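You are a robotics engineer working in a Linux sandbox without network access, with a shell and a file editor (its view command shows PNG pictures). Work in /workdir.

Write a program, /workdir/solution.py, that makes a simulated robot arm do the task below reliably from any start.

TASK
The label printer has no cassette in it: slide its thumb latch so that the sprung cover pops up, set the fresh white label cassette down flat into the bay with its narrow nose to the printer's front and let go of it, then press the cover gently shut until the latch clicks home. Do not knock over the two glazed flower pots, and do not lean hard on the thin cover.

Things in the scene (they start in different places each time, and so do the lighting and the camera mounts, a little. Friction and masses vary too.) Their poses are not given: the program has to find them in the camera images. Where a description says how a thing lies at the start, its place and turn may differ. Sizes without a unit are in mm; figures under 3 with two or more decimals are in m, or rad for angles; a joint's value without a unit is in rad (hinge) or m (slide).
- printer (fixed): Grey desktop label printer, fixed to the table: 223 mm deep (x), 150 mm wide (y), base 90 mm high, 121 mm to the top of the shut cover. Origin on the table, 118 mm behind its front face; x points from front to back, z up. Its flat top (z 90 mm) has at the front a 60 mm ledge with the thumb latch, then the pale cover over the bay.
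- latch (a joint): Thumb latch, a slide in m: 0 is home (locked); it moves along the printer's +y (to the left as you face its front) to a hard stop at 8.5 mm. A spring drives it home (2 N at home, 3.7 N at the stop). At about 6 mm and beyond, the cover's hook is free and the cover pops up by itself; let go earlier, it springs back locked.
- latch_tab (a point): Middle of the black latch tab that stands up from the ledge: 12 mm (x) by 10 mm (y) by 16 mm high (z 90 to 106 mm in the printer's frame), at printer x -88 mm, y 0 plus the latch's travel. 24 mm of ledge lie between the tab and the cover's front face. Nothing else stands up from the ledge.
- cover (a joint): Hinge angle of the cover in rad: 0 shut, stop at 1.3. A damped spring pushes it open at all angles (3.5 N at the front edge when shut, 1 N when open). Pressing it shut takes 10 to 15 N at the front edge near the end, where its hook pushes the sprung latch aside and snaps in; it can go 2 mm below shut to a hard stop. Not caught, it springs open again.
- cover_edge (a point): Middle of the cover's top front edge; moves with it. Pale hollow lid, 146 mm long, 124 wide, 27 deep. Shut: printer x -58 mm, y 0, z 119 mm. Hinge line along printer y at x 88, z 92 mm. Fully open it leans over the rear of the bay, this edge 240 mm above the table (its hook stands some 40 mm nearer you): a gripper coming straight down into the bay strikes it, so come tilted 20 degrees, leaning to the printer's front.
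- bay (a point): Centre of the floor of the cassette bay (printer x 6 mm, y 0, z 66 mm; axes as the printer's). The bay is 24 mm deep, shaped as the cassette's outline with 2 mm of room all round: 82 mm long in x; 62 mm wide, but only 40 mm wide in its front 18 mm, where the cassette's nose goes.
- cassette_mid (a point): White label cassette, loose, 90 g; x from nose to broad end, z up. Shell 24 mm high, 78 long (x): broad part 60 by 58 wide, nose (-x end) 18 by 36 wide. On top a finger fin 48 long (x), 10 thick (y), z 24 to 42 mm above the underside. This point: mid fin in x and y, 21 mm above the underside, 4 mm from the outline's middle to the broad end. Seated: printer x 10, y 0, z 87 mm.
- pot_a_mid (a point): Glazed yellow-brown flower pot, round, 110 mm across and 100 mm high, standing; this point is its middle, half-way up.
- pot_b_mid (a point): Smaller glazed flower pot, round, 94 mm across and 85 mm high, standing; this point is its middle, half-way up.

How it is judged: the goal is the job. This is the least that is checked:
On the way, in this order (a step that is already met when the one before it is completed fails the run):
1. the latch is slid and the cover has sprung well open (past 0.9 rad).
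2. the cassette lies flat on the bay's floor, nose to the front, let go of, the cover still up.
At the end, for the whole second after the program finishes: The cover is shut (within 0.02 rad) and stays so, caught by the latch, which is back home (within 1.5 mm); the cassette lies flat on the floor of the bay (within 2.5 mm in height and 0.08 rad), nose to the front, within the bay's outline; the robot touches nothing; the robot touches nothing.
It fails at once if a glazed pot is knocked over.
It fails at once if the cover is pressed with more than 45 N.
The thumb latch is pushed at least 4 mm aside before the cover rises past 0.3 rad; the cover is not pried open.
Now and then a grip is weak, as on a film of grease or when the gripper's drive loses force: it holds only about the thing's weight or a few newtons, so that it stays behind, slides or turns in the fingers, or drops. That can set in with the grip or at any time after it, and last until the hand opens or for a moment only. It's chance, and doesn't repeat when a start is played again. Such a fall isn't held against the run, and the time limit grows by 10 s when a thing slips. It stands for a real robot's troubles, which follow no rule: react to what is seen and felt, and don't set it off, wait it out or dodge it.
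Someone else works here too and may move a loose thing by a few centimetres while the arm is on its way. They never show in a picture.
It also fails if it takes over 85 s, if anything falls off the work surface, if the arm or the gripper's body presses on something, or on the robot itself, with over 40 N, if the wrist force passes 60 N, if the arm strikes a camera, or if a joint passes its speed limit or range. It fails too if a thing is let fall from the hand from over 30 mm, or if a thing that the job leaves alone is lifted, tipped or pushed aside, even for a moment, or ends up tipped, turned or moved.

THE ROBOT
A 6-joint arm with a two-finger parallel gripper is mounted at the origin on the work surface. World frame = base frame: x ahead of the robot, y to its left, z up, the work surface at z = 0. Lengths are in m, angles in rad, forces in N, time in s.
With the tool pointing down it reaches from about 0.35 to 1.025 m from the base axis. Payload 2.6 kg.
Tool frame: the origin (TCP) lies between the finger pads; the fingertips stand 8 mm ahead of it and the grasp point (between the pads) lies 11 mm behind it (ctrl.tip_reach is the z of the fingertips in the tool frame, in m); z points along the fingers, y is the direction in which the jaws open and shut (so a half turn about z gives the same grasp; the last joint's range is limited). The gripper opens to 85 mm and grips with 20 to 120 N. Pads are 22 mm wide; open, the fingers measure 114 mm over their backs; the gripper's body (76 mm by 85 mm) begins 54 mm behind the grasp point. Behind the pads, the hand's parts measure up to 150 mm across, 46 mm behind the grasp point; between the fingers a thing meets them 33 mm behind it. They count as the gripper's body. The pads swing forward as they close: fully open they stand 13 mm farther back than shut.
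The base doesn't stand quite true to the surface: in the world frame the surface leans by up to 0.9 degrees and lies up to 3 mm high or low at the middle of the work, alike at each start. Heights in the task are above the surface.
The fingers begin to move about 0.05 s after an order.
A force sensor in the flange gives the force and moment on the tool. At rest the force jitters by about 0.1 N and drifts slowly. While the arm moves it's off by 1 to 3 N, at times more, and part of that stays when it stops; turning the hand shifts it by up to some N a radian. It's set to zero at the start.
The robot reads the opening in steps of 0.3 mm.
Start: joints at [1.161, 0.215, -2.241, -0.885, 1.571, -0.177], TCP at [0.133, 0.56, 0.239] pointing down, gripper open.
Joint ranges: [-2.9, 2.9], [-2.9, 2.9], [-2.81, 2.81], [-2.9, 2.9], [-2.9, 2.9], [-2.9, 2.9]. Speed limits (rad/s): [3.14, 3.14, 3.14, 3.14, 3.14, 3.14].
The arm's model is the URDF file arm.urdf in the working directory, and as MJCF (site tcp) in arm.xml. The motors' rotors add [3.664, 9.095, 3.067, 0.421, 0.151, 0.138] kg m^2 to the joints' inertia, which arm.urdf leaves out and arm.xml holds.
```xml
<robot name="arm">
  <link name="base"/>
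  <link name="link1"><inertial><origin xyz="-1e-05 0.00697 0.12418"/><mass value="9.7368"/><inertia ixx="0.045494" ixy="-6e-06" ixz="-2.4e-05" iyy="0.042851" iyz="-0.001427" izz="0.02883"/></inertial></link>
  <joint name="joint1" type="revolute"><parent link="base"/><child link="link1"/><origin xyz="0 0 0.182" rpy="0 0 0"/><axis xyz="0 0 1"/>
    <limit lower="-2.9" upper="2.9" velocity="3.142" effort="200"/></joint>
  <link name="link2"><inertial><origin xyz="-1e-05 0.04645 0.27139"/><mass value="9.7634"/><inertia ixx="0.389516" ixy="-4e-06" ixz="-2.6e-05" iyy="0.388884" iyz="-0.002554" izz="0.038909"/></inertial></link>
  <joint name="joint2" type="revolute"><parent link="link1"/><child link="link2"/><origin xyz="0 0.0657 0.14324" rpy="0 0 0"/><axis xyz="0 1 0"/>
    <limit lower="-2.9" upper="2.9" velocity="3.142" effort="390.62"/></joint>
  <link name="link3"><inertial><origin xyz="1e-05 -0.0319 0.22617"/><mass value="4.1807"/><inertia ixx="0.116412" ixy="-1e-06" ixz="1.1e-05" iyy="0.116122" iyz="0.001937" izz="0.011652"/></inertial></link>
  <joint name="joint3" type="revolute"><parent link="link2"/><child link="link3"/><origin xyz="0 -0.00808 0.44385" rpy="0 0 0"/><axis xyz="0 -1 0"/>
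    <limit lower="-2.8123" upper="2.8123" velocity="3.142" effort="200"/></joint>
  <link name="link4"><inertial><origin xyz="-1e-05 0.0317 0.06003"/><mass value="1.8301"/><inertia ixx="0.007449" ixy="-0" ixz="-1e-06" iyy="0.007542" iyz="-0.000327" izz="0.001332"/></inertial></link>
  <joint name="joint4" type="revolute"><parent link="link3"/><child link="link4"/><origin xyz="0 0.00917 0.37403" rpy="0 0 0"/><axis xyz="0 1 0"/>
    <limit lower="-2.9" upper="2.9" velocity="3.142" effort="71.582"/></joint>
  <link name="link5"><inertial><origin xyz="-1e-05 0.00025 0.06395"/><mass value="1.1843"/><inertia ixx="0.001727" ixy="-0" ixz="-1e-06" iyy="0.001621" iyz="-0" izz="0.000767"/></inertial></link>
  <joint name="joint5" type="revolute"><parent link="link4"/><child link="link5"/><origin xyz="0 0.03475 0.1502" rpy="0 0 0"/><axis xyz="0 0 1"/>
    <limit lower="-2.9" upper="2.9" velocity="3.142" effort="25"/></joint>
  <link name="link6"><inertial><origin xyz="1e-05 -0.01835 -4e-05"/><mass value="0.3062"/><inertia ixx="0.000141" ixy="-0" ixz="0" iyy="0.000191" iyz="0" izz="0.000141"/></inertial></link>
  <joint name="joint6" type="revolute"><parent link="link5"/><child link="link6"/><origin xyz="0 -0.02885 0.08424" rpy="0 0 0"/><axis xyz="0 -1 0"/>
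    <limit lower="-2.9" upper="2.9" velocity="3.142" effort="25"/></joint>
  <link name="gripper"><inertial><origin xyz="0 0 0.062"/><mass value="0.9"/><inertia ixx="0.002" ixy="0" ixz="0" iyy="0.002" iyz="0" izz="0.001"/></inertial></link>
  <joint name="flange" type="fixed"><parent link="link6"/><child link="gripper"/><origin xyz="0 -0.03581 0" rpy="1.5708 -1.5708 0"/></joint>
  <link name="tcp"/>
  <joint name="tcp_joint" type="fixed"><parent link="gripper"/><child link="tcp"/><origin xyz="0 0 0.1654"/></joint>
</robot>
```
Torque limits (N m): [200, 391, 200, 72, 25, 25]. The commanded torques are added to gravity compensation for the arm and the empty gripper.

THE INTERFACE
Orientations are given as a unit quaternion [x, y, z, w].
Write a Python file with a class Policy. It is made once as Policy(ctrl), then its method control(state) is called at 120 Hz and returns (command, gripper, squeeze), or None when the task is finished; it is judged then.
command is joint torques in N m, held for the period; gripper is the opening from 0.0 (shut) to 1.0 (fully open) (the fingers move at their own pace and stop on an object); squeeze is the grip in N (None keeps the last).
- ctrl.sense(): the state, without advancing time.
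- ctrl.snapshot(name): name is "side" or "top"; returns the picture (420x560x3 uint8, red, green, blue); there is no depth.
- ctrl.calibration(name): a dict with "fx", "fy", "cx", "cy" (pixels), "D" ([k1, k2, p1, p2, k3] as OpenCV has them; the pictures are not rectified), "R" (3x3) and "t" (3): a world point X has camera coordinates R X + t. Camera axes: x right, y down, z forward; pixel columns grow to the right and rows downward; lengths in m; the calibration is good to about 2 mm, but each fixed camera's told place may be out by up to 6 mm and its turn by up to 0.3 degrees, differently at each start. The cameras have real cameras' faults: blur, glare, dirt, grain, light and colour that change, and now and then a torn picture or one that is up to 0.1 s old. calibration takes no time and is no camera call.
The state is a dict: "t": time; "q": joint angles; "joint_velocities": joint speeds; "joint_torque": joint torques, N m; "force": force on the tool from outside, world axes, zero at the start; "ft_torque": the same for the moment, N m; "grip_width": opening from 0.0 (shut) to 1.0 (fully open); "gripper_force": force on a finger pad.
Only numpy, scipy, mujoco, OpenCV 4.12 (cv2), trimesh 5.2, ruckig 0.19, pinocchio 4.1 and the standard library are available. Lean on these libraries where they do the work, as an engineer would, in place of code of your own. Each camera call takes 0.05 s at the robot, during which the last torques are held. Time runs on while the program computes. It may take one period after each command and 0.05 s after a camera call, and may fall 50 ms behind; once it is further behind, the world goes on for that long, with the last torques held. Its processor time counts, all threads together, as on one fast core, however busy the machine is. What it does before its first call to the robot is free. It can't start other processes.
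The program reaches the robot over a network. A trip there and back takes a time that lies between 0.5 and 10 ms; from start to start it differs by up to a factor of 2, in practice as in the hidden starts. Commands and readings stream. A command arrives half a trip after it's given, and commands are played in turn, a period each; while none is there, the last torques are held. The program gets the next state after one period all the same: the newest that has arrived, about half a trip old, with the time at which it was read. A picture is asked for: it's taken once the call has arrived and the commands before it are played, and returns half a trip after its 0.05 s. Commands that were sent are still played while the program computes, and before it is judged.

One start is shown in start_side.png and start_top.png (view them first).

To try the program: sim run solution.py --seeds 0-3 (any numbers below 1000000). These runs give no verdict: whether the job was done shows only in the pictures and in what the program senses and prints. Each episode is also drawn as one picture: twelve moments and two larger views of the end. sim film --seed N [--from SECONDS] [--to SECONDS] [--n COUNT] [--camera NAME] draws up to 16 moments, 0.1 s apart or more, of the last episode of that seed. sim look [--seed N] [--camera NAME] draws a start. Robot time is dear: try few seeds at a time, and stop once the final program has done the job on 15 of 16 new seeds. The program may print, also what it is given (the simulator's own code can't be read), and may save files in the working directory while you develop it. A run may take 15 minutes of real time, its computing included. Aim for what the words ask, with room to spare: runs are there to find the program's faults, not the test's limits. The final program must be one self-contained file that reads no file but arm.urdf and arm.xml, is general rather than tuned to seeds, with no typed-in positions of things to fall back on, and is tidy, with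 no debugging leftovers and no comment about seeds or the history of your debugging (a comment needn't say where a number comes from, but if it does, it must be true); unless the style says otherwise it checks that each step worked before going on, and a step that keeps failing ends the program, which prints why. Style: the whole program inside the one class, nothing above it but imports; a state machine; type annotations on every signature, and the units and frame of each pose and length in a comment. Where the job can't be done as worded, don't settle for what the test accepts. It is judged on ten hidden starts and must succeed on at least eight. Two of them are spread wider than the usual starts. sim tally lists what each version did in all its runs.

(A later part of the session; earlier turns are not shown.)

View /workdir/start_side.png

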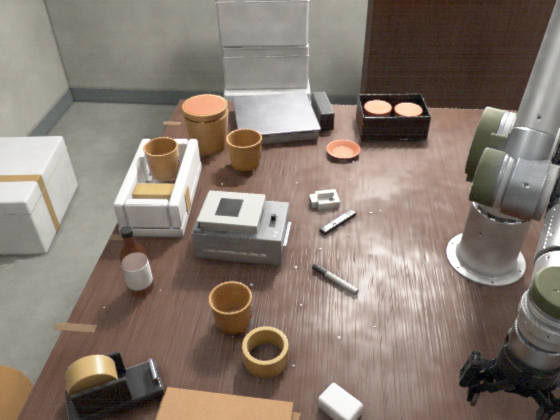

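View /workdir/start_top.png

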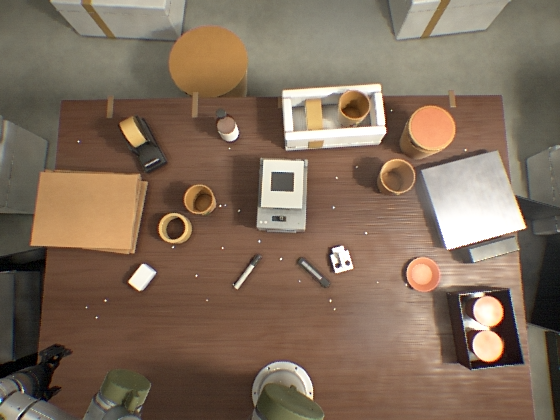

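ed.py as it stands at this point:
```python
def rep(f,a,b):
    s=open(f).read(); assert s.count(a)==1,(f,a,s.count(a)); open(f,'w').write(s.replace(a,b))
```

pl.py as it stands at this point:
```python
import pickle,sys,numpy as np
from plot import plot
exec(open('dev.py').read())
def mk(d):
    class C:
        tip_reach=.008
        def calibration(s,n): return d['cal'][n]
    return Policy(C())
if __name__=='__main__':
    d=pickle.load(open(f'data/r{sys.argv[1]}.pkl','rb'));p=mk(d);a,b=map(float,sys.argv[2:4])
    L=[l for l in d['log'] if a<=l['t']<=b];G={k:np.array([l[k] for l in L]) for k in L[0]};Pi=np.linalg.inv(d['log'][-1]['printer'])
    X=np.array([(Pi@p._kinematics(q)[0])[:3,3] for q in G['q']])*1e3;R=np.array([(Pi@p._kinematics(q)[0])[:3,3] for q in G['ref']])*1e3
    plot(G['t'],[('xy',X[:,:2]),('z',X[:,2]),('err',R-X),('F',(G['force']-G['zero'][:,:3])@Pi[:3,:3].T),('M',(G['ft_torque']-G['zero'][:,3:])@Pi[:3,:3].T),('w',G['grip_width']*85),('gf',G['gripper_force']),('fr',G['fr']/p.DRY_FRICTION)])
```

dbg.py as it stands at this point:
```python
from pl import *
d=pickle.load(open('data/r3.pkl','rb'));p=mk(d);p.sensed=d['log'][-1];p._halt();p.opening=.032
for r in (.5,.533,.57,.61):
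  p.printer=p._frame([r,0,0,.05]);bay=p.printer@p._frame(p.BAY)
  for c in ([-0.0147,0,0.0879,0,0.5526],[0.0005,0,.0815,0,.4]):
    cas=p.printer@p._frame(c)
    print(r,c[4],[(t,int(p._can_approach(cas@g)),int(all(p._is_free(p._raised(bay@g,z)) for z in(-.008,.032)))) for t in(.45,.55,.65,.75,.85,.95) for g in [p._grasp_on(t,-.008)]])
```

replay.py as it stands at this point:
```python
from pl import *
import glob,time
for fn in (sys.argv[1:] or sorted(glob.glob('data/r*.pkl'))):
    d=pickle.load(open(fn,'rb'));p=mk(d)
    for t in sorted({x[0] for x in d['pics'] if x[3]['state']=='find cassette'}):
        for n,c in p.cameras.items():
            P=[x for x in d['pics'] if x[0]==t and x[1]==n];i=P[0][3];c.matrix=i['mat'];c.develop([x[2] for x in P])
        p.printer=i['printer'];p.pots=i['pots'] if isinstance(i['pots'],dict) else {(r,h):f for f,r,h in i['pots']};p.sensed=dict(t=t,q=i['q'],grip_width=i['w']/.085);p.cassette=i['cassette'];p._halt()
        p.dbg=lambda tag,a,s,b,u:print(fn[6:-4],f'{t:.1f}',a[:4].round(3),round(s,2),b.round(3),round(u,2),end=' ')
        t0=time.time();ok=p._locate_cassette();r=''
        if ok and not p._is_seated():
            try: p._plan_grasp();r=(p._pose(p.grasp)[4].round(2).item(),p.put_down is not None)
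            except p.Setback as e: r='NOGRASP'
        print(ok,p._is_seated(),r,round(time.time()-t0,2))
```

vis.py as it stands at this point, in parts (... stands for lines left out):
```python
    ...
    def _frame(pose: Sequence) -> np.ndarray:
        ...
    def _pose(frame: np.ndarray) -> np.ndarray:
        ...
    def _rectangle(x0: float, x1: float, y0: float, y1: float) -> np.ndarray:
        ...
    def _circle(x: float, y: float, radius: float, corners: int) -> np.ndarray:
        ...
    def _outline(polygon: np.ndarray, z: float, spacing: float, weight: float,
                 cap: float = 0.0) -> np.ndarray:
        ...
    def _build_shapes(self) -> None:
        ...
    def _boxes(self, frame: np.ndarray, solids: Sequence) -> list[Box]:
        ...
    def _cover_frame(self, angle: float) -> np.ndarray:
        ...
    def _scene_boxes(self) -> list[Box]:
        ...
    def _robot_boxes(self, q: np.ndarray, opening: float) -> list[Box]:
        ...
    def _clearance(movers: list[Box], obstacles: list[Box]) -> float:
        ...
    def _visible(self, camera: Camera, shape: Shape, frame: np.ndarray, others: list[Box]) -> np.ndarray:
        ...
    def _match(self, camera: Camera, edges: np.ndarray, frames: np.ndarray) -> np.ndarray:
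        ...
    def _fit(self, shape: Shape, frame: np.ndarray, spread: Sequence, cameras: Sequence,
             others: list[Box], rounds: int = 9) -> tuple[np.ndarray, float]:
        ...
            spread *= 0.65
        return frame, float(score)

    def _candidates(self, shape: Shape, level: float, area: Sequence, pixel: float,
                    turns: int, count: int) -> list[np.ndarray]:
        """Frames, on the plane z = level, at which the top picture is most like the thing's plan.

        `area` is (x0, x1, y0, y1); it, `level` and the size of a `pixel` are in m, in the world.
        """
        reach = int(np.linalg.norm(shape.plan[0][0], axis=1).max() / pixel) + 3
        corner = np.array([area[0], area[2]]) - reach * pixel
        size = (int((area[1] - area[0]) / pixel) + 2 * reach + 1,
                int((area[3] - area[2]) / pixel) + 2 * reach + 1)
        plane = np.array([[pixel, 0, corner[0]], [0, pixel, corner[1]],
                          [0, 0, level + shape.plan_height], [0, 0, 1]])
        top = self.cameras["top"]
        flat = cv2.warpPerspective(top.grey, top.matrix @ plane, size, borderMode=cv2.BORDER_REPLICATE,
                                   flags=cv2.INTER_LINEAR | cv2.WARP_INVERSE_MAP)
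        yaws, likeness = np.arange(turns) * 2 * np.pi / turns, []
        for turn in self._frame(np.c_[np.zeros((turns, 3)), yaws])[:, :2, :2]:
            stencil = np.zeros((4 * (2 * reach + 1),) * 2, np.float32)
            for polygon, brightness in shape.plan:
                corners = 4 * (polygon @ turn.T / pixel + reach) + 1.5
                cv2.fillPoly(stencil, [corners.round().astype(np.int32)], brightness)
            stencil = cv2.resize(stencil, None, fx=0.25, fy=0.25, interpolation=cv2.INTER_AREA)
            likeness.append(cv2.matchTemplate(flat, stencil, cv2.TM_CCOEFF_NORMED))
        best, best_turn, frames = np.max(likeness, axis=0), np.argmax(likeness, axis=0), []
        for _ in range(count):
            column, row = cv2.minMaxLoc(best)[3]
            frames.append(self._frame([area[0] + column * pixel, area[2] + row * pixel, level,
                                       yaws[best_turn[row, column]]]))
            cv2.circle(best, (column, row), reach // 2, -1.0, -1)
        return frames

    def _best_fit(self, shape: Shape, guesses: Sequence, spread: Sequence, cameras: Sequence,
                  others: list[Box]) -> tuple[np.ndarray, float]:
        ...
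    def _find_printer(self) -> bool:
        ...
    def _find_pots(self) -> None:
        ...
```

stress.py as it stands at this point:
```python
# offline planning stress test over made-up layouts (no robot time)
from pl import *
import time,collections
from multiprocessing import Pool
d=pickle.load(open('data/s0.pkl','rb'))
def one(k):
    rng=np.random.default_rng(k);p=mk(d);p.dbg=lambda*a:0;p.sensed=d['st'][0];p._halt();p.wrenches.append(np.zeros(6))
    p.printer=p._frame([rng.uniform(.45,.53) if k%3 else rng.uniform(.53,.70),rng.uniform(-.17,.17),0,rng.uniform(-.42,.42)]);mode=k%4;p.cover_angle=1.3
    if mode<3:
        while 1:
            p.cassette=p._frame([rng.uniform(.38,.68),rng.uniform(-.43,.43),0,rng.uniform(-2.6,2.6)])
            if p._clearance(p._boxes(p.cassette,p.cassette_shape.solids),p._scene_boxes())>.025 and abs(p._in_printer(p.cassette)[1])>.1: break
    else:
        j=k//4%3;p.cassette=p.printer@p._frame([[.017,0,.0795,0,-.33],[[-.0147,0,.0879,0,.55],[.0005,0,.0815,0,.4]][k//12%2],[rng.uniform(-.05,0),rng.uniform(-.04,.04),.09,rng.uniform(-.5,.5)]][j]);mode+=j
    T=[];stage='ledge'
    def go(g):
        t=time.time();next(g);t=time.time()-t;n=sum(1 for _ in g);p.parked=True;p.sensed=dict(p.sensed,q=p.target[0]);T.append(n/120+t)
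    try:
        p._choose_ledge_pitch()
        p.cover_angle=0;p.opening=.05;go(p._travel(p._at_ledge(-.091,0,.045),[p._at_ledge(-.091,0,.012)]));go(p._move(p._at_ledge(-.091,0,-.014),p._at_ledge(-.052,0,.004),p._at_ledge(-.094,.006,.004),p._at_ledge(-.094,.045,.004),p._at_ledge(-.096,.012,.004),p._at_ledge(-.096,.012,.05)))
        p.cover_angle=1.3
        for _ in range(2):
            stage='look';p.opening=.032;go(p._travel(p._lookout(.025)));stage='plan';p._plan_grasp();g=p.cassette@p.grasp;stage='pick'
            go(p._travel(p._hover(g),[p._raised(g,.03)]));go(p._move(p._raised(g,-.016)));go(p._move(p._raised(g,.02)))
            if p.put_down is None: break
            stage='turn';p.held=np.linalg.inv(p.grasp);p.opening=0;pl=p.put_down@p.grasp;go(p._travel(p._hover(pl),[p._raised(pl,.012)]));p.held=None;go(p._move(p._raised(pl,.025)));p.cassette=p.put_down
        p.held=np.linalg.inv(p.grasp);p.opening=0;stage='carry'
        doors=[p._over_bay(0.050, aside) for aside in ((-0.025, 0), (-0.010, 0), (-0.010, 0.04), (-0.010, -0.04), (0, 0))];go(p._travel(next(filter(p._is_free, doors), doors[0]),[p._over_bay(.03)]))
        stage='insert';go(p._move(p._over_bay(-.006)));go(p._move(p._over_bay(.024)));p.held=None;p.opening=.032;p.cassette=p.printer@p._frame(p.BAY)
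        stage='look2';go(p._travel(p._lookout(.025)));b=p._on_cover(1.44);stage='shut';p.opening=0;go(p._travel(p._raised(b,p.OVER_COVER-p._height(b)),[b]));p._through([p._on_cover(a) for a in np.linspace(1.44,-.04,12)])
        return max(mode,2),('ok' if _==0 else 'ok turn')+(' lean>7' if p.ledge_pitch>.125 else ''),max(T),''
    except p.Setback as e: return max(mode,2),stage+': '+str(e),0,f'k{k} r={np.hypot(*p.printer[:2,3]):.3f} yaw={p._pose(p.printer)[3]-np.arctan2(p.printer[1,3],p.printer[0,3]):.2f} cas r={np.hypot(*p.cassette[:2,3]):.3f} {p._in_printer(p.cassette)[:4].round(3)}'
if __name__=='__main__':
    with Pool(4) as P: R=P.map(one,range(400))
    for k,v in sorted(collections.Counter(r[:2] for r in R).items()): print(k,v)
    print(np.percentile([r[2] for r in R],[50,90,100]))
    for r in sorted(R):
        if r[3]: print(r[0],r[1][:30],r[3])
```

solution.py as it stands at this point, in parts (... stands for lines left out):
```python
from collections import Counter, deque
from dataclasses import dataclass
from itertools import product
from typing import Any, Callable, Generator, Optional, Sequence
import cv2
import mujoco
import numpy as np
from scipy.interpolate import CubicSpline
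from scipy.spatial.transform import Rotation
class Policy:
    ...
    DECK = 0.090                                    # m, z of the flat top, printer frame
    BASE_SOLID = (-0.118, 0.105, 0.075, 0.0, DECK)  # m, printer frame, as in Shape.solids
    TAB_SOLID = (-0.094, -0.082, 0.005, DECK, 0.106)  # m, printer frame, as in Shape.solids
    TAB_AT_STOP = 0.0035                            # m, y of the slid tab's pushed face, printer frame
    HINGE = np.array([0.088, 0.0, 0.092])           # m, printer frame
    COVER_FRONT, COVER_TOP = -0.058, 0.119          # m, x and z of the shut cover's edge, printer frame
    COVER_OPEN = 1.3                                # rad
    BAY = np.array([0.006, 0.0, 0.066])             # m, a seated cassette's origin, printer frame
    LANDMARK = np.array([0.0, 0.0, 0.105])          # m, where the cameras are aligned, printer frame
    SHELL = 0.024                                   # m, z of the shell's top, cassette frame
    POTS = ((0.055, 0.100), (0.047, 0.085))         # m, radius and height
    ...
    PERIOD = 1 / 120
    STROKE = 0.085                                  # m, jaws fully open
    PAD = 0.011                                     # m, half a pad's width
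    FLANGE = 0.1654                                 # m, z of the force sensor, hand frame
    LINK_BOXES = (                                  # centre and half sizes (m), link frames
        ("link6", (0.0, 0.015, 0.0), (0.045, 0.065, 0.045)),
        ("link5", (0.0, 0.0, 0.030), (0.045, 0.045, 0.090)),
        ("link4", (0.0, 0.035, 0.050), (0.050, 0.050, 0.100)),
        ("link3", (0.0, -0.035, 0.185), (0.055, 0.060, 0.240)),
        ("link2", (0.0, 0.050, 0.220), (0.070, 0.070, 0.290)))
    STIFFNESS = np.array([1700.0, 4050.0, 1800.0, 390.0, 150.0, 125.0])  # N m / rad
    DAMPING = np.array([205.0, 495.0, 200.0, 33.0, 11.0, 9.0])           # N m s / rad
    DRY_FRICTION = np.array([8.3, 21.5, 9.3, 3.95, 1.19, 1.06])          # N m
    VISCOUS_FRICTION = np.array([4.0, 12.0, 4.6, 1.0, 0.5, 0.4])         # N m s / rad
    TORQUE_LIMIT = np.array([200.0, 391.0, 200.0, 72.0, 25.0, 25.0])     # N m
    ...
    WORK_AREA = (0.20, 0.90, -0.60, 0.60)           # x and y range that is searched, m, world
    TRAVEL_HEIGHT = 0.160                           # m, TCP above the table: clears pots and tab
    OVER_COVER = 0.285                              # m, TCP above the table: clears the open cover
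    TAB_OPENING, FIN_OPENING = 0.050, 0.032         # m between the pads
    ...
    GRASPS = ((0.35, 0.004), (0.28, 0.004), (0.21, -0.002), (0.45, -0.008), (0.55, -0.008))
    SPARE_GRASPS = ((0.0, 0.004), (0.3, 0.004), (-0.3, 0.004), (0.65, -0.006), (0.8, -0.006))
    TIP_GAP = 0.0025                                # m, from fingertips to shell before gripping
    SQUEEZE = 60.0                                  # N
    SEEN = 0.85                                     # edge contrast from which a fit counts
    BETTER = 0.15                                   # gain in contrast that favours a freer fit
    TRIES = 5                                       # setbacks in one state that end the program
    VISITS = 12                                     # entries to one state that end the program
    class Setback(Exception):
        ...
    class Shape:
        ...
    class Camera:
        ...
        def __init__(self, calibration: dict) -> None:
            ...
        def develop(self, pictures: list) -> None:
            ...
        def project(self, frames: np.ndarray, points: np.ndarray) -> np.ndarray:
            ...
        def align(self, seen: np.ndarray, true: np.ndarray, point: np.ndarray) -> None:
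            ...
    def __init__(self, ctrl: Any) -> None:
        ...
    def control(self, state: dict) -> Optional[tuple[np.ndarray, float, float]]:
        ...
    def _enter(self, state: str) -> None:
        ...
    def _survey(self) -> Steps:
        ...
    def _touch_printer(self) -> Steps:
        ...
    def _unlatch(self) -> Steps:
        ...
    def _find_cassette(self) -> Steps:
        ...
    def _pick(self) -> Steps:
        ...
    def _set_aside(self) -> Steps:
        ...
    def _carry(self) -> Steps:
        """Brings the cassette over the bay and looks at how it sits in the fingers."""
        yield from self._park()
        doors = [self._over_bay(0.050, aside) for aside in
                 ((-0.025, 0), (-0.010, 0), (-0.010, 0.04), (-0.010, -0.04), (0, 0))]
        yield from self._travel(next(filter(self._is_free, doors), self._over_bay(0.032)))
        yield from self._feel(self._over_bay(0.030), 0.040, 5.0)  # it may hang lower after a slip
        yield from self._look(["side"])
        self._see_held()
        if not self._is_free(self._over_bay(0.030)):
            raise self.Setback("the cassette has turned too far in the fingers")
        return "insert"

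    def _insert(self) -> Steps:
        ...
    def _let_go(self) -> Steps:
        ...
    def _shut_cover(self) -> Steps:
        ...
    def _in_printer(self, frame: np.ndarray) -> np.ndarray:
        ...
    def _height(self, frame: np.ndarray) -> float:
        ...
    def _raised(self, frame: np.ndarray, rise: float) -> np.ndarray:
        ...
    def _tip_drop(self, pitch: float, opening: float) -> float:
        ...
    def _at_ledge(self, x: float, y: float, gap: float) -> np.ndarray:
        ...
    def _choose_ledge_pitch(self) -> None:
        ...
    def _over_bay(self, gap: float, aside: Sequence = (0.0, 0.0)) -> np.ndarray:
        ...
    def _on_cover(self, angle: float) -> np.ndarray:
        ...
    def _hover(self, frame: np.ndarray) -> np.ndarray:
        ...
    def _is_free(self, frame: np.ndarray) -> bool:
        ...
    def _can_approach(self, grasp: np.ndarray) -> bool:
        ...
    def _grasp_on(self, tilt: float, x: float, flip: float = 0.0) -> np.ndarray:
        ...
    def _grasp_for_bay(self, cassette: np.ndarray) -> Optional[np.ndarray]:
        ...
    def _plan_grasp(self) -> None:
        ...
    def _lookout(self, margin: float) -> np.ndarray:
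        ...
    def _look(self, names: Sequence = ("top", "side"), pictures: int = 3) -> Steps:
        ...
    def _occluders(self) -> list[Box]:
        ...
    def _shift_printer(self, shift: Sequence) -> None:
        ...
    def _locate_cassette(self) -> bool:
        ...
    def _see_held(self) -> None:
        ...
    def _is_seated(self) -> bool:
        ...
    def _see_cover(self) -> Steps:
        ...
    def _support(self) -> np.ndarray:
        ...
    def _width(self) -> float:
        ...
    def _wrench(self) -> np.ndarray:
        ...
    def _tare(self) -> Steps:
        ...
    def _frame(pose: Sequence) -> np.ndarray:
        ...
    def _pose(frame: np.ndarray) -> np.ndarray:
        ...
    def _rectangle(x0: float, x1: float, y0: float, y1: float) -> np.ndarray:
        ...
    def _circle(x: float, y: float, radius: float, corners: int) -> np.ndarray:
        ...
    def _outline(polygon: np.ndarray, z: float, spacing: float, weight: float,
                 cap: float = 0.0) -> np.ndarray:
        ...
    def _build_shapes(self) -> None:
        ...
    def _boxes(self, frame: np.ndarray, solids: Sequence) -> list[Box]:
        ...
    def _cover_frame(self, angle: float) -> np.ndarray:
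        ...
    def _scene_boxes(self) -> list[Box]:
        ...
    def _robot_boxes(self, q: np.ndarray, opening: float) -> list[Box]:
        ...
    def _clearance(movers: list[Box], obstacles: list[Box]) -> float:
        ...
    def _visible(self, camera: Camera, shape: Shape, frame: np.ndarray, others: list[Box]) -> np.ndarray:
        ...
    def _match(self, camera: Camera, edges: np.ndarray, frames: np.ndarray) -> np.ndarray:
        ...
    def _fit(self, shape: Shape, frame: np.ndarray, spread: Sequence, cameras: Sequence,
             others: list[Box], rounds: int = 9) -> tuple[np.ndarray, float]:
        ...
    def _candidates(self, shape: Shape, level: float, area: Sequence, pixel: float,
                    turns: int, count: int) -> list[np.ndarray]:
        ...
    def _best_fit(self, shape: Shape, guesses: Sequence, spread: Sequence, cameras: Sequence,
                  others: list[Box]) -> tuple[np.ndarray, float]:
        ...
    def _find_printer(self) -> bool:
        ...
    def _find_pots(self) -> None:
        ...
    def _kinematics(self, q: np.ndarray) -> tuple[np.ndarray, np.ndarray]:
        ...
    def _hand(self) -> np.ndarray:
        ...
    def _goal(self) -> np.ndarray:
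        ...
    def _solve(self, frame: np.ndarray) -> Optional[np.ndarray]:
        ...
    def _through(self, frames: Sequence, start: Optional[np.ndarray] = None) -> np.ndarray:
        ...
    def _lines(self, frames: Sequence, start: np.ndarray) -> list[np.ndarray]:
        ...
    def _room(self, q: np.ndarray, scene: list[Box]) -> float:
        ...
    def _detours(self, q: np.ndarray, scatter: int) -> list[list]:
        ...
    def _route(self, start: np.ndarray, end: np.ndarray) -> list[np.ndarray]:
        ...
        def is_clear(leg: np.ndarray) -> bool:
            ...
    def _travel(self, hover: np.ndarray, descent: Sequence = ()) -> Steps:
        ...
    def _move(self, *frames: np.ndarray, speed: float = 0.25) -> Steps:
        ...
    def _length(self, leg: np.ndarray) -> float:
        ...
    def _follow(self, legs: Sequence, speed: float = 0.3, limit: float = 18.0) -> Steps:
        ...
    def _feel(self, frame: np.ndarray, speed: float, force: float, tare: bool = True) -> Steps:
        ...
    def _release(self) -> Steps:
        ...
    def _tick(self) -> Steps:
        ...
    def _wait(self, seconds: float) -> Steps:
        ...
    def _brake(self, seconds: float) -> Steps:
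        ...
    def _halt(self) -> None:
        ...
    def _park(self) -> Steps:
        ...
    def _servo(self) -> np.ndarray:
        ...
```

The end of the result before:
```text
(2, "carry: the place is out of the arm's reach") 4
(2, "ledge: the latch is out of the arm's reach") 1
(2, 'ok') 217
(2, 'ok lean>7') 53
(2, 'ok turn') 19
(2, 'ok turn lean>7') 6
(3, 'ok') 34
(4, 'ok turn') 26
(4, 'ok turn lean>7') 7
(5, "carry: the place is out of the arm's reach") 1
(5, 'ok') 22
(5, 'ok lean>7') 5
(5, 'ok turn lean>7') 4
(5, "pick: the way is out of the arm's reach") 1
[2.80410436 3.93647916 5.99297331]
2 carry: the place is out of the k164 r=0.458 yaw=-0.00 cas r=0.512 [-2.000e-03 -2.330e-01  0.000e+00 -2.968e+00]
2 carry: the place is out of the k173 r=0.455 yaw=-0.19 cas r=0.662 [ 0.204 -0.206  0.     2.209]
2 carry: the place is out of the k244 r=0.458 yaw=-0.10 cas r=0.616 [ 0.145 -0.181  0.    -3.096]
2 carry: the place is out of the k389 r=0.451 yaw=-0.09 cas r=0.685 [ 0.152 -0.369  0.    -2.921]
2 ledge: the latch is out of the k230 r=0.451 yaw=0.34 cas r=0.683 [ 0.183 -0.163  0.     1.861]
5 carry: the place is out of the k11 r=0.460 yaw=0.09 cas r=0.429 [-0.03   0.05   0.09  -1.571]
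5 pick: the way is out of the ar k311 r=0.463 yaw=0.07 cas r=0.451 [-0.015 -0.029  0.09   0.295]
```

```bash
cd /workdir; python - <<'E'
from ed import rep
rep('main.py','next(filter(self._is_free, doors), doors[0])','next(filter(self._is_free, doors), self._over_bay(0.032))')
E
cat head.py main.py vis.py mot.py | grep -v "self.dbg(" > solution.py; sim run solution.py --seeds 103,200,201,202
```

```text
seed 103: ran (47.64 s, 1.18 s of it while the program computed)
  peaks (forces smoothed over 0.04 s; joint_speed as a share of its limit): {'wrist_N': 14.74, 'joint_speed': 0.65}; upsets: ['cassette was moved 18 mm at 1.8 s']
  printed:
    Done: the cassette is in the bay and the cover is latched.
seed 200: ran (36.6 s, 0.9 s of it while the program computed)
  peaks (forces smoothed over 0.04 s; joint_speed as a share of its limit): {'wrist_N': 16.78, 'joint_speed': 0.65}
  printed:
    Done: the cassette is in the bay and the cover is latched.
seed 201: ran (34.83 s, 0.84 s of it while the program computed)
  peaks (forces smoothed over 0.04 s; joint_speed as a share of its limit): {'wrist_N': 15.91, 'joint_speed': 0.65}
  printed:
    Done: the cassette is in the bay and the cover is latched.
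seed 202: ran (34.41 s, 0.88 s of it while the program computed)
  peaks (forces smoothed over 0.04 s; joint_speed as a share of its limit): {'wrist_N': 15.93, 'joint_speed': 0.65}
  printed:
    Done: the cassette is in the bay and the cover is latched.
seed 103 drawn, picture: /workdir/pics/film_50_103.png
seed 200 drawn, picture: /workdir/pics/film_50_200.png
seed 201 drawn, picture: /workdir/pics/film_50_201.png
seed 202 drawn, picture: /workdir/pics/film_50_202.png
4 run
```

```bash
cd /workdir; sim run solution.py --seeds 203-208 | grep -v drawn
```

```text
seed 203: ran (34.49 s, 0.92 s of it while the program computed)
  peaks (forces smoothed over 0.04 s; joint_speed as a share of its limit): {'wrist_N': 15.56, 'joint_speed': 0.57}; upsets: ['cassette was moved 23 mm at 11.4 s']
  printed:
    Done: the cassette is in the bay and the cover is latched.
seed 204: ran (32.91 s, 0.88 s of it while the program computed)
  peaks (forces smoothed over 0.04 s; joint_speed as a share of its limit): {'wrist_N': 17.17, 'joint_speed': 0.52}
  printed:
    Done: the cassette is in the bay and the cover is latched.
seed 205: ran (33.35 s, 0.95 s of it while the program computed)
  peaks (forces smoothed over 0.04 s; joint_speed as a share of its limit): {'wrist_N': 15.66, 'joint_speed': 0.6}; upsets: ['cassette was moved 21 mm at 2.1 s']
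  printed:
    Done: the cassette is in the bay and the cover is latched.
seed 206: ran (33.72 s, 0.89 s of it while the program computed)
  peaks (forces smoothed over 0.04 s; joint_speed as a share of its limit): {'wrist_N': 17.2, 'joint_speed': 0.66}; upsets: ['cassette was moved 22 mm at 5.3 s']
  printed:
    Done: the cassette is in the bay and the cover is latched.
seed 207: ran (34.62 s, 0.84 s of it while the program computed)
  peaks (forces smoothed over 0.04 s; joint_speed as a share of its limit): {'wrist_N': 15.78, 'joint_speed': 0.65}; upsets: ['cassette was moved 16 mm at 2.7 s']
  printed:
    Done: the cassette is in the bay and the cover is latched.
seed 208: ran (33.97 s, 0.86 s of it while the program computed)
  peaks (forces smoothed over 0.04 s; joint_speed as a share of its limit): {'wrist_N': 15.84, 'joint_speed': 0.64}
  printed:
    Done: the cassette is in the bay and the cover is latched.
6 run
```

```bash
cd /workdir; sim run solution.py --seeds 209-215 | grep -v drawn; python - <<'E'
import cv2,glob,numpy as np
T=[]
for s in range(200,216):
    im=cv2.imread(sorted(glob.glob(f'pics/film_*_{s}.png'))[-1])
    a=cv2.resize(im[450:675,300:600][50:190,80:220],(300,300),interpolation=cv2.INTER_CUBIC) if 0 else None
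    e=im[760:1090,720:1080].copy();cv2.putText(e,str(s),(4,22),0,.8,(0,255,0),2);T.append(e)
cv2.imwrite('z.png',np.vstack([np.hstack(T[i:i+4]) for i in range(0,16,4)]))
E
```

View /workdir/z.png

```text
seed 209: ran (33.79 s, 0.86 s of it while the program computed)
  peaks (forces smoothed over 0.04 s; joint_speed as a share of its limit): {'wrist_N': 16.64, 'joint_speed': 0.5}
  printed:
    Done: the cassette is in the bay and the cover is latched.
seed 210: ran (34.4 s, 0.83 s of it while the program computed)
  peaks (forces smoothed over 0.04 s; joint_speed as a share of its limit): {'wrist_N': 14.95, 'joint_speed': 0.57}; upsets: ['cassette was moved 23 mm at 11.4 s']
  printed:
    Done: the cassette is in the bay and the cover is latched.
seed 211: ran (34.68 s, 0.9 s of it while the program computed)
  peaks (forces smoothed over 0.04 s; joint_speed as a share of its limit): {'wrist_N': 17.08, 'joint_speed': 0.65}; upsets: ['cassette was moved 22 mm at 1.9 s']
  printed:
    Done: the cassette is in the bay and the cover is latched.
seed 212: ran (36.61 s, 0.87 s of it while the program computed)
  peaks (forces smoothed over 0.04 s; joint_speed as a share of its limit): {'wrist_N': 15.21, 'joint_speed': 0.65}
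  printed:
    Done: the cassette is in the bay and the cover is latched.
seed 213: ran (2.17 s, 0.32 s of it while the program computed)
  peaks (forces smoothed over 0.04 s; joint_speed as a share of its limit): {'wrist_N': 0.83, 'joint_speed': 0.01}
  printed:
    'touch printer' failed at 0.8 s because the latch is out of the arm's reach.
    'touch printer' failed at 0.8 s because the latch is out of the arm's reach.
    'touch printer' failed at 0.8 s because the latch is out of the arm's reach.
    'touch printer' failed at 0.9 s because the latch is out of the arm's reach.
    Giving up: 'touch printer' failed 5 times, last because the latch is out of the arm's reach.
seed 214: ran (36.41 s, 1.0 s of it while the program computed)
  peaks (forces smoothed over 0.04 s; joint_speed as a share of its limit): {'wrist_N': 15.95, 'joint_speed': 0.65}; upsets: ['cassette was moved 24 mm at 10.7 s']
  printed:
    Done: the cassette is in the bay and the cover is latched.
seed 215: ran (34.92 s, 0.92 s of it while the program computed)
  peaks (forces smoothed over 0.04 s; joint_speed as a share of its limit): {'wrist_N': 15.95, 'joint_speed': 0.65}; upsets: ['cassette was moved 25 mm at 1.8 s']
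  printed:
    Done: the cassette is in the bay and the cover is latched.
7 run
```

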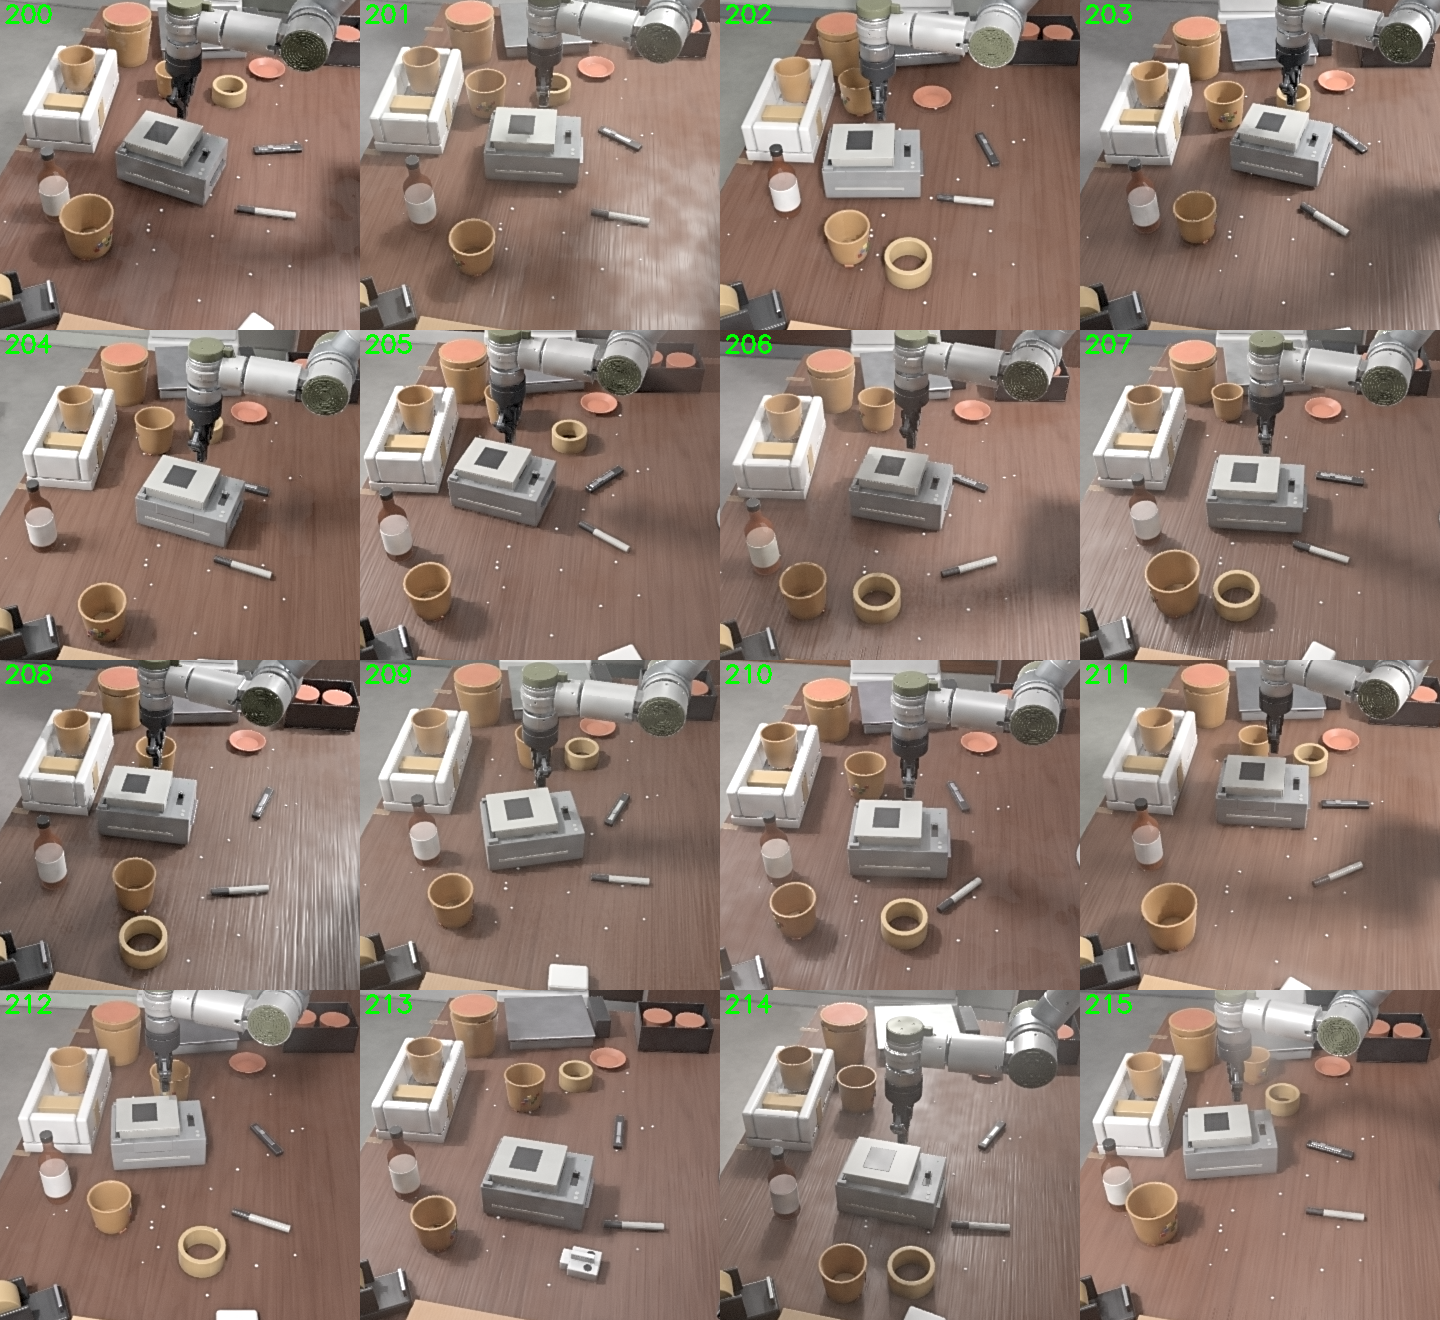

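```bash
cd /workdir; cp solution.py v1.py; sim look --seed 213 --camera top; ls -t pics | head -2; cp pics/$(ls -t pics | head -1) top213.png; sim look --seed 213 --camera side; cp pics/$(ls -t pics | head -1) side213.png
cat > dbg.py <<'E'
from pl import *
im=cv2.imread('top213.png')[...,::-1];print(im.shape)
for s in (0,3,5,9):
    d=pickle.load(open(f'data/s{s}.pkl','rb'));p=mk(d);top=p.cameras['top'];top.develop([im]);sh=p.printer_shape
    for g in p._candidates(sh,0.0,p.WORK_AREA,.006,48,3):
        f,sc=p._fit(sh,g,[.004,.004,0,.04],[top],[]);f2,sc2=p._best_fit(sh,[g@p._frame([.03,0,0,np.pi]),g@p._frame([.044,0,0,np.pi])],[.006,.004,0,.04],[top],[])
        print(s,p._pose(g)[:4].round(3),round(sc,2),'flipped',p._pose(f2)[:4].round(3),round(sc2,2))
E
python dbg.py
```

View /workdir/top213.png

```text
picture: /workdir/pics/look_2.png
look_2.png
film_63_215.png
picture: /workdir/pics/look_3.png
(420, 560, 3)
0.0 -> survey
0 [0.566 0.126 0.    3.011] 1.23 flipped [ 0.523  0.133  0.    -0.113] 1.88
0 [ 0.626  0.546  0.    -1.702] 0.61 flipped [0.638 0.501 0.    1.488] 0.48
0 [ 0.602 -0.54   0.     1.833] 0.51 flipped [ 0.599 -0.489  0.    -1.356] 0.44
0.0 -> survey
3 [0.542 0.156 0.    3.011] 1.38 flipped [ 0.498  0.161  0.    -0.083] 1.9
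3 [ 0.602 -0.516  0.     1.833] 0.51 flipped [ 0.604 -0.467  0.    -1.325] 0.55
3 [ 0.596  0.588  0.    -1.702] 0.49 flipped [0.605 0.541 0.    1.529] 0.49
0.0 -> survey
5 [0.554 0.132 0.    3.011] 1.3 flipped [ 0.513  0.139  0.    -0.12 ] 1.94
5 [ 0.62   0.552  0.    -1.702] 0.61 flipped [0.631 0.507 0.    1.482] 0.48
5 [ 0.59  -0.54   0.     1.833] 0.49 flipped [ 0.596 -0.489  0.    -1.378] 0.53
0.0 -> survey
9 [0.578 0.138 0.    3.011] 1.35 flipped [ 0.533  0.145  0.    -0.13 ] 1.87
9 [ 0.65   0.564  0.    -1.702] 0.5 flipped [0.658 0.519 0.    1.485] 0.52
9 [ 0.602 -0.54   0.     1.833] 0.48 flipped [ 0.609 -0.49   0.    -1.393] 0.53
```

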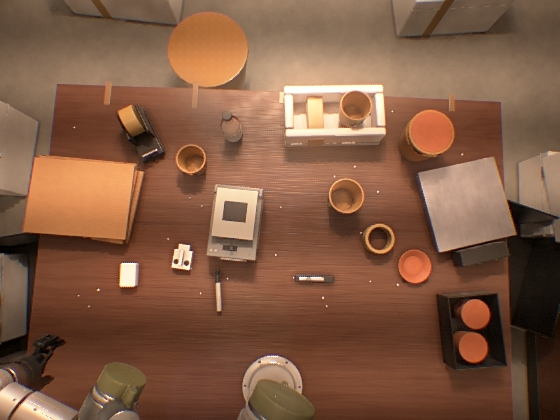

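```bash
cd /workdir; python - <<'E'
from ed import rep
def cut(f,a,b,new=''):
    s=open(f).read();i=s.index(a);j=s.index(b,i);open(f,'w').write(s[:i]+new+s[j:])
cut('vis.py','        best, best_turn, frames = np.max','        return frames','''        frames = []
        for half in np.array_split(np.arange(turns), min(turns, 2)):
            layers = np.array([likeness[index] for index in half])
            best, best_turn = layers.max(axis=0), half[layers.argmax(axis=0)]
            for _ in range(count):
                column, row = cv2.minMaxLoc(best)[3]
                frames.append(self._frame([area[0] + column * pixel, area[2] + row * pixel, level,
                                           yaws[best_turn[row, column]]]))
                cv2.circle(best, (column, row), reach // 2, -1.0, -1)
''')
rep('vis.py','''are in m, in the world.
''','''are in m, in the world.
        A plan looks much the same back to front, so each half turn of yaw gives `count` frames.
''')
E
cat head.py main.py vis.py mot.py devtail.py > dev.py; mkdir -p looks; cp top213.png looks/213.png
for s in $(seq 300 379); do f=$(sim look --seed $s --camera top | awk '{print $2}'); mv $f looks/$s.png; done
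cat > lk.py <<'E'
from pl import *
import glob
d=pickle.load(open('data/s0.pkl','rb'));R=[]
for fn in sorted(glob.glob('looks/*.png')):
    p=mk(d);top=p.cameras['top'];top.develop([cv2.imread(fn)[...,::-1]]);sh=p.printer_shape
    p.printer,sc=p._best_fit(sh,p._candidates(sh,0.0,p.WORK_AREA,.006,48,3),[.004,.004,0,.04],[top],[])
    p.cameras={'top':top};p.sensed=dict(d['st'][0]);p.dbg=lambda tag,a,s,b,u:setattr(p,'cs',s);p._locate_cassette()
    R.append([int(fn[6:9]),*p._pose(p.printer)[[0,1,3]],sc,*p._pose(p.cassette)[[0,1,3]],p.cs])
R=np.array(R);np.set_printoptions(suppress=True,precision=2,linewidth=150)
print(len(R));print('min',R.min(0));print('max',R.max(0));print(R[np.argsort(R[:,4])[:4]]);print(R[np.argsort(R[:,8])[:5]])
E
export OMP_NUM_THREADS=1; python lk.py | grep -v survey; python replay.py | grep -v survey | awk '{print $1,$2,$(NF-4),$(NF-3),$(NF-2),$(NF-1),$NF}' | column -c 200
python - <<'E' | grep -v survey
from pl import *
for s in range(16):
    d=pickle.load(open(f'data/s{s}.pkl','rb'));p=mk(d);p.dbg=lambda*a:0;p.sensed=d['st'][0]
    for k in p.cameras:p.cameras[k].develop(d[k][:3])
    a=p._find_printer();p._find_pots();print(s,a,len(p.pots),p._locate_cassette(),p._pose(p.printer)[[0,1,3]].round(3),p._pose(p.cassette)[[0,1,3]].round(3))
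E
```

```text
81
min [213.     0.51  -0.19  -0.37   1.23   0.38  -0.45  -3.52   1.34]
max [379.     0.65   0.19   3.03   2.07   0.63   0.38   3.4    1.89]
[[213.     0.57   0.13   3.03   1.23   0.41   0.31   3.     1.75]
 [373.     0.54  -0.07  -0.3    1.46   0.63   0.22   2.72   1.64]
 [331.     0.57   0.01   0.07   1.53   0.54  -0.21  -3.06   1.84]
 [356.     0.63   0.02  -0.17   1.54   0.56  -0.25  -1.39   1.6 ]]
[[339.     0.61   0.14   0.23   1.55   0.55   0.38  -0.82   1.34]
 [301.     0.56  -0.07   0.31   1.87   0.55  -0.36  -1.91   1.46]
 [307.     0.51   0.08   0.3    2.07   0.53  -0.45  -1.54   1.53]
 [345.     0.59  -0.01  -0.24   1.64   0.62   0.33   1.82   1.56]
 [348.     0.57  -0.11   0.08   2.01   0.53   0.36  -1.13   1.56]]
0 True 2 True [ 0.543  0.047 -0.34 ] [ 0.422 -0.188  2.092]
1 True 2 True [ 0.604 -0.006 -0.178] [ 0.485 -0.252 -0.753]
2 True 2 True [ 0.62  -0.129 -0.287] [ 0.552 -0.324 -0.324]
3 True 2 True [0.531 0.032 0.053] [ 0.439 -0.242 -0.972]
4 True 2 True [ 0.515  0.071 -0.295] [ 0.509 -0.376 -2.208]
5 True 2 True [ 0.539  0.035 -0.154] [ 0.493  0.293 -2.118]
6 True 2 True [ 0.575 -0.027 -0.088] [ 0.486  0.373 -0.424]
7 True 2 True [ 0.521  0.153 -0.191] [ 0.44  -0.294  0.306]
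8 True 2 True [0.559 0.068 0.2  ] [0.509 0.287 1.451]
9 True 2 True [ 0.575 -0.034  0.196] [0.448 0.312 1.446]
10 True 2 True [ 0.598 -0.121 -0.245] [ 0.409 -0.232 -0.411]
11 True 2 True [ 0.572  0.042 -0.329] [ 0.591  0.372 -1.388]
12 True 2 True [ 0.489  0.134 -0.225] [ 0.643 -0.224  0.369]
13 True 2 True [ 0.561  0.079 -0.17 ] [ 0.453 -0.251  1.019]
14 True 2 True [0.602 0.058 0.257] [0.477 0.394 1.731]
15 True 2 True [ 0.548 -0.015 -0.318] [0.48  0.167 1.396]
bash: column: command not found
```

```bash
cd /workdir; python - <<'E'
from ed import rep
def cut(f,a,b,new=''):
    s=open(f).read();i=s.index(a);j=s.index(b,i);open(f,'w').write(s[:i]+new+s[j:])
cut('vis.py','        frames = []\n        for half','        return frames','''        best, best_turn, frames = np.max(likeness, axis=0), np.argmax(likeness, axis=0), []
        for _ in range(count):
            peak = cv2.minMaxLoc(best)[3]
            around = cv2.circle(np.zeros(best.shape, np.uint8), peak, reach // 2, 1, -1)
            turn = best_turn[peak[::-1]]
            for index in sorted({turn, (turn + turns // 2) % turns}):
                column, row = cv2.minMaxLoc(likeness[index], around)[3]
                frames.append(self._frame([area[0] + column * pixel, area[2] + row * pixel, level, yaws[index]]))
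            best[around > 0] = -1.0
''')
rep('vis.py','so each half turn of yaw gives `count` frames.','so each of the `count` places is given both ways round.')
rep('vis.py','''                frames.append(self._frame([area[0] + column * pixel, area[2] + row * pixel, level, yaws[index]]))
''','''                x, y = area[0] + column * pixel, area[2] + row * pixel  # m, world
                frames.append(self._frame([x, y, level, yaws[index]]))
''')
E
cat head.py main.py vis.py mot.py devtail.py > dev.py; export OMP_NUM_THREADS=1; python lk.py | grep -v survey; python replay.py | grep -v survey | sed -E 's/\[[^]]*\]//g' | paste - - 
```

```text
81
min [213.     0.51  -0.19  -0.37   1.03   0.38  -0.45  -3.52   1.34]
max [379.     0.65   0.19   0.34   2.07   0.63   0.38   3.4    1.89]
[[313.     0.58  -0.08  -0.07   1.03   0.49  -0.35  -0.99   1.68]
 [373.     0.54  -0.07  -0.3    1.45   0.63   0.22   2.72   1.64]
 [331.     0.57   0.01   0.07   1.53   0.53  -0.21  -3.06   1.83]
 [356.     0.63   0.02  -0.17   1.54   0.55  -0.25  -1.39   1.61]]
[[339.     0.61   0.14   0.23   1.55   0.55   0.38  -0.82   1.34]
 [301.     0.56  -0.07   0.31   1.87   0.55  -0.36  -1.91   1.45]
 [307.     0.51   0.08   0.3    2.07   0.54  -0.45  -1.54   1.53]
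 [348.     0.57  -0.11   0.08   2.01   0.53   0.36  -1.13   1.56]
 [345.     0.59  -0.01  -0.24   1.64   0.62   0.33   1.82   1.56]]
0 12.2  1.71  1.71 True False NOGRASP 2.38	0 26.2  0.64  0.61 False True  0.31
11 11.3  1.64  1.65 True False NOGRASP 2.64	11 20.2  1.65  1.65 True False NOGRASP 2.88
11 32.0  0.75  0.84 False True  0.28	12 11.4  1.48  1.49 True False NOGRASP 3.15
12 25.6  0.59  0.66 False True  0.25	15 11.3  1.64  1.64 True False NOGRASP 1.59
15 23.3  0.49  0.56 False True  0.29	2 11.1  1.59  1.6 True False NOGRASP 1.84
2 22.1  0.61  0.72 False True  0.31	20 12.5  1.65  1.65 True False NOGRASP 2.99
20 24.6  0.49  0.53 False True  0.28	21 11.6  1.57  1.58 True False NOGRASP 3.31
21 23.7  0.63  0.73 False True  0.29	22 12.3  1.66  1.67 True False NOGRASP 3.33
22 19.1  1.67  1.68 True False NOGRASP 3.26	22 25.9  1.66  1.67 True False NOGRASP 3.27
22 37.6  0.51  0.61 False True  0.27	3 11.5  1.66  1.68 True False NOGRASP 2.01
3 21.4  0.67  0.84 False False  0.27	3 31.2  1.54  1.54 True False NOGRASP 1.95
3 42.5  0.67  0.84 False True  0.27	4 11.7  1.51  1.52 True False NOGRASP 3.2
4 18.2  1.48  1.5 True False NOGRASP 3.24	4 29.8  0.54  0.55 False False  0.32
4 41.5  0.55  0.9 True False NOGRASP 1.37	5 11.6  1.55  1.55 True False NOGRASP 3.63
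5 23.4  0.74  0.85 False False  0.28	5 33.6  0.69  0.71 False True  0.3
9 11.0  1.53  1.53 True False NOGRASP 3.52	9 22.2  0.47  0.61 False True  0.3
ghost 10.9  1.52  1.52 True False NOGRASP 3.52	ghost 13.7  1.54  1.54 True False NOGRASP 3.53
ghost 16.8  1.56  1.56 True False NOGRASP 3.51	ghost 19.8  1.54  1.53 True False NOGRASP 3.44
nosedown 11.7  1.51  1.52 True False NOGRASP 3.21	nosedown 23.3  0.54  0.54 False False  0.3
nosedown 24.9  0.54  0.63 False False  0.29	nosedown 26.5  0.56  0.83 False False  0.28
nosedown 28.1  0.56  0.9 True False NOGRASP 1.37	noseup 11.4  1.66  1.68 True False NOGRASP 2.2
noseup 21.2  0.67  0.84 False False  0.31	noseup 25.4  0.67  0.83 False False  0.32
noseup 26.8  0.67  0.84 False False  0.31	noseup 29.3  0.75  0.86 False False  0.25
noseup 30.7  0.76  0.84 False False  0.24
```

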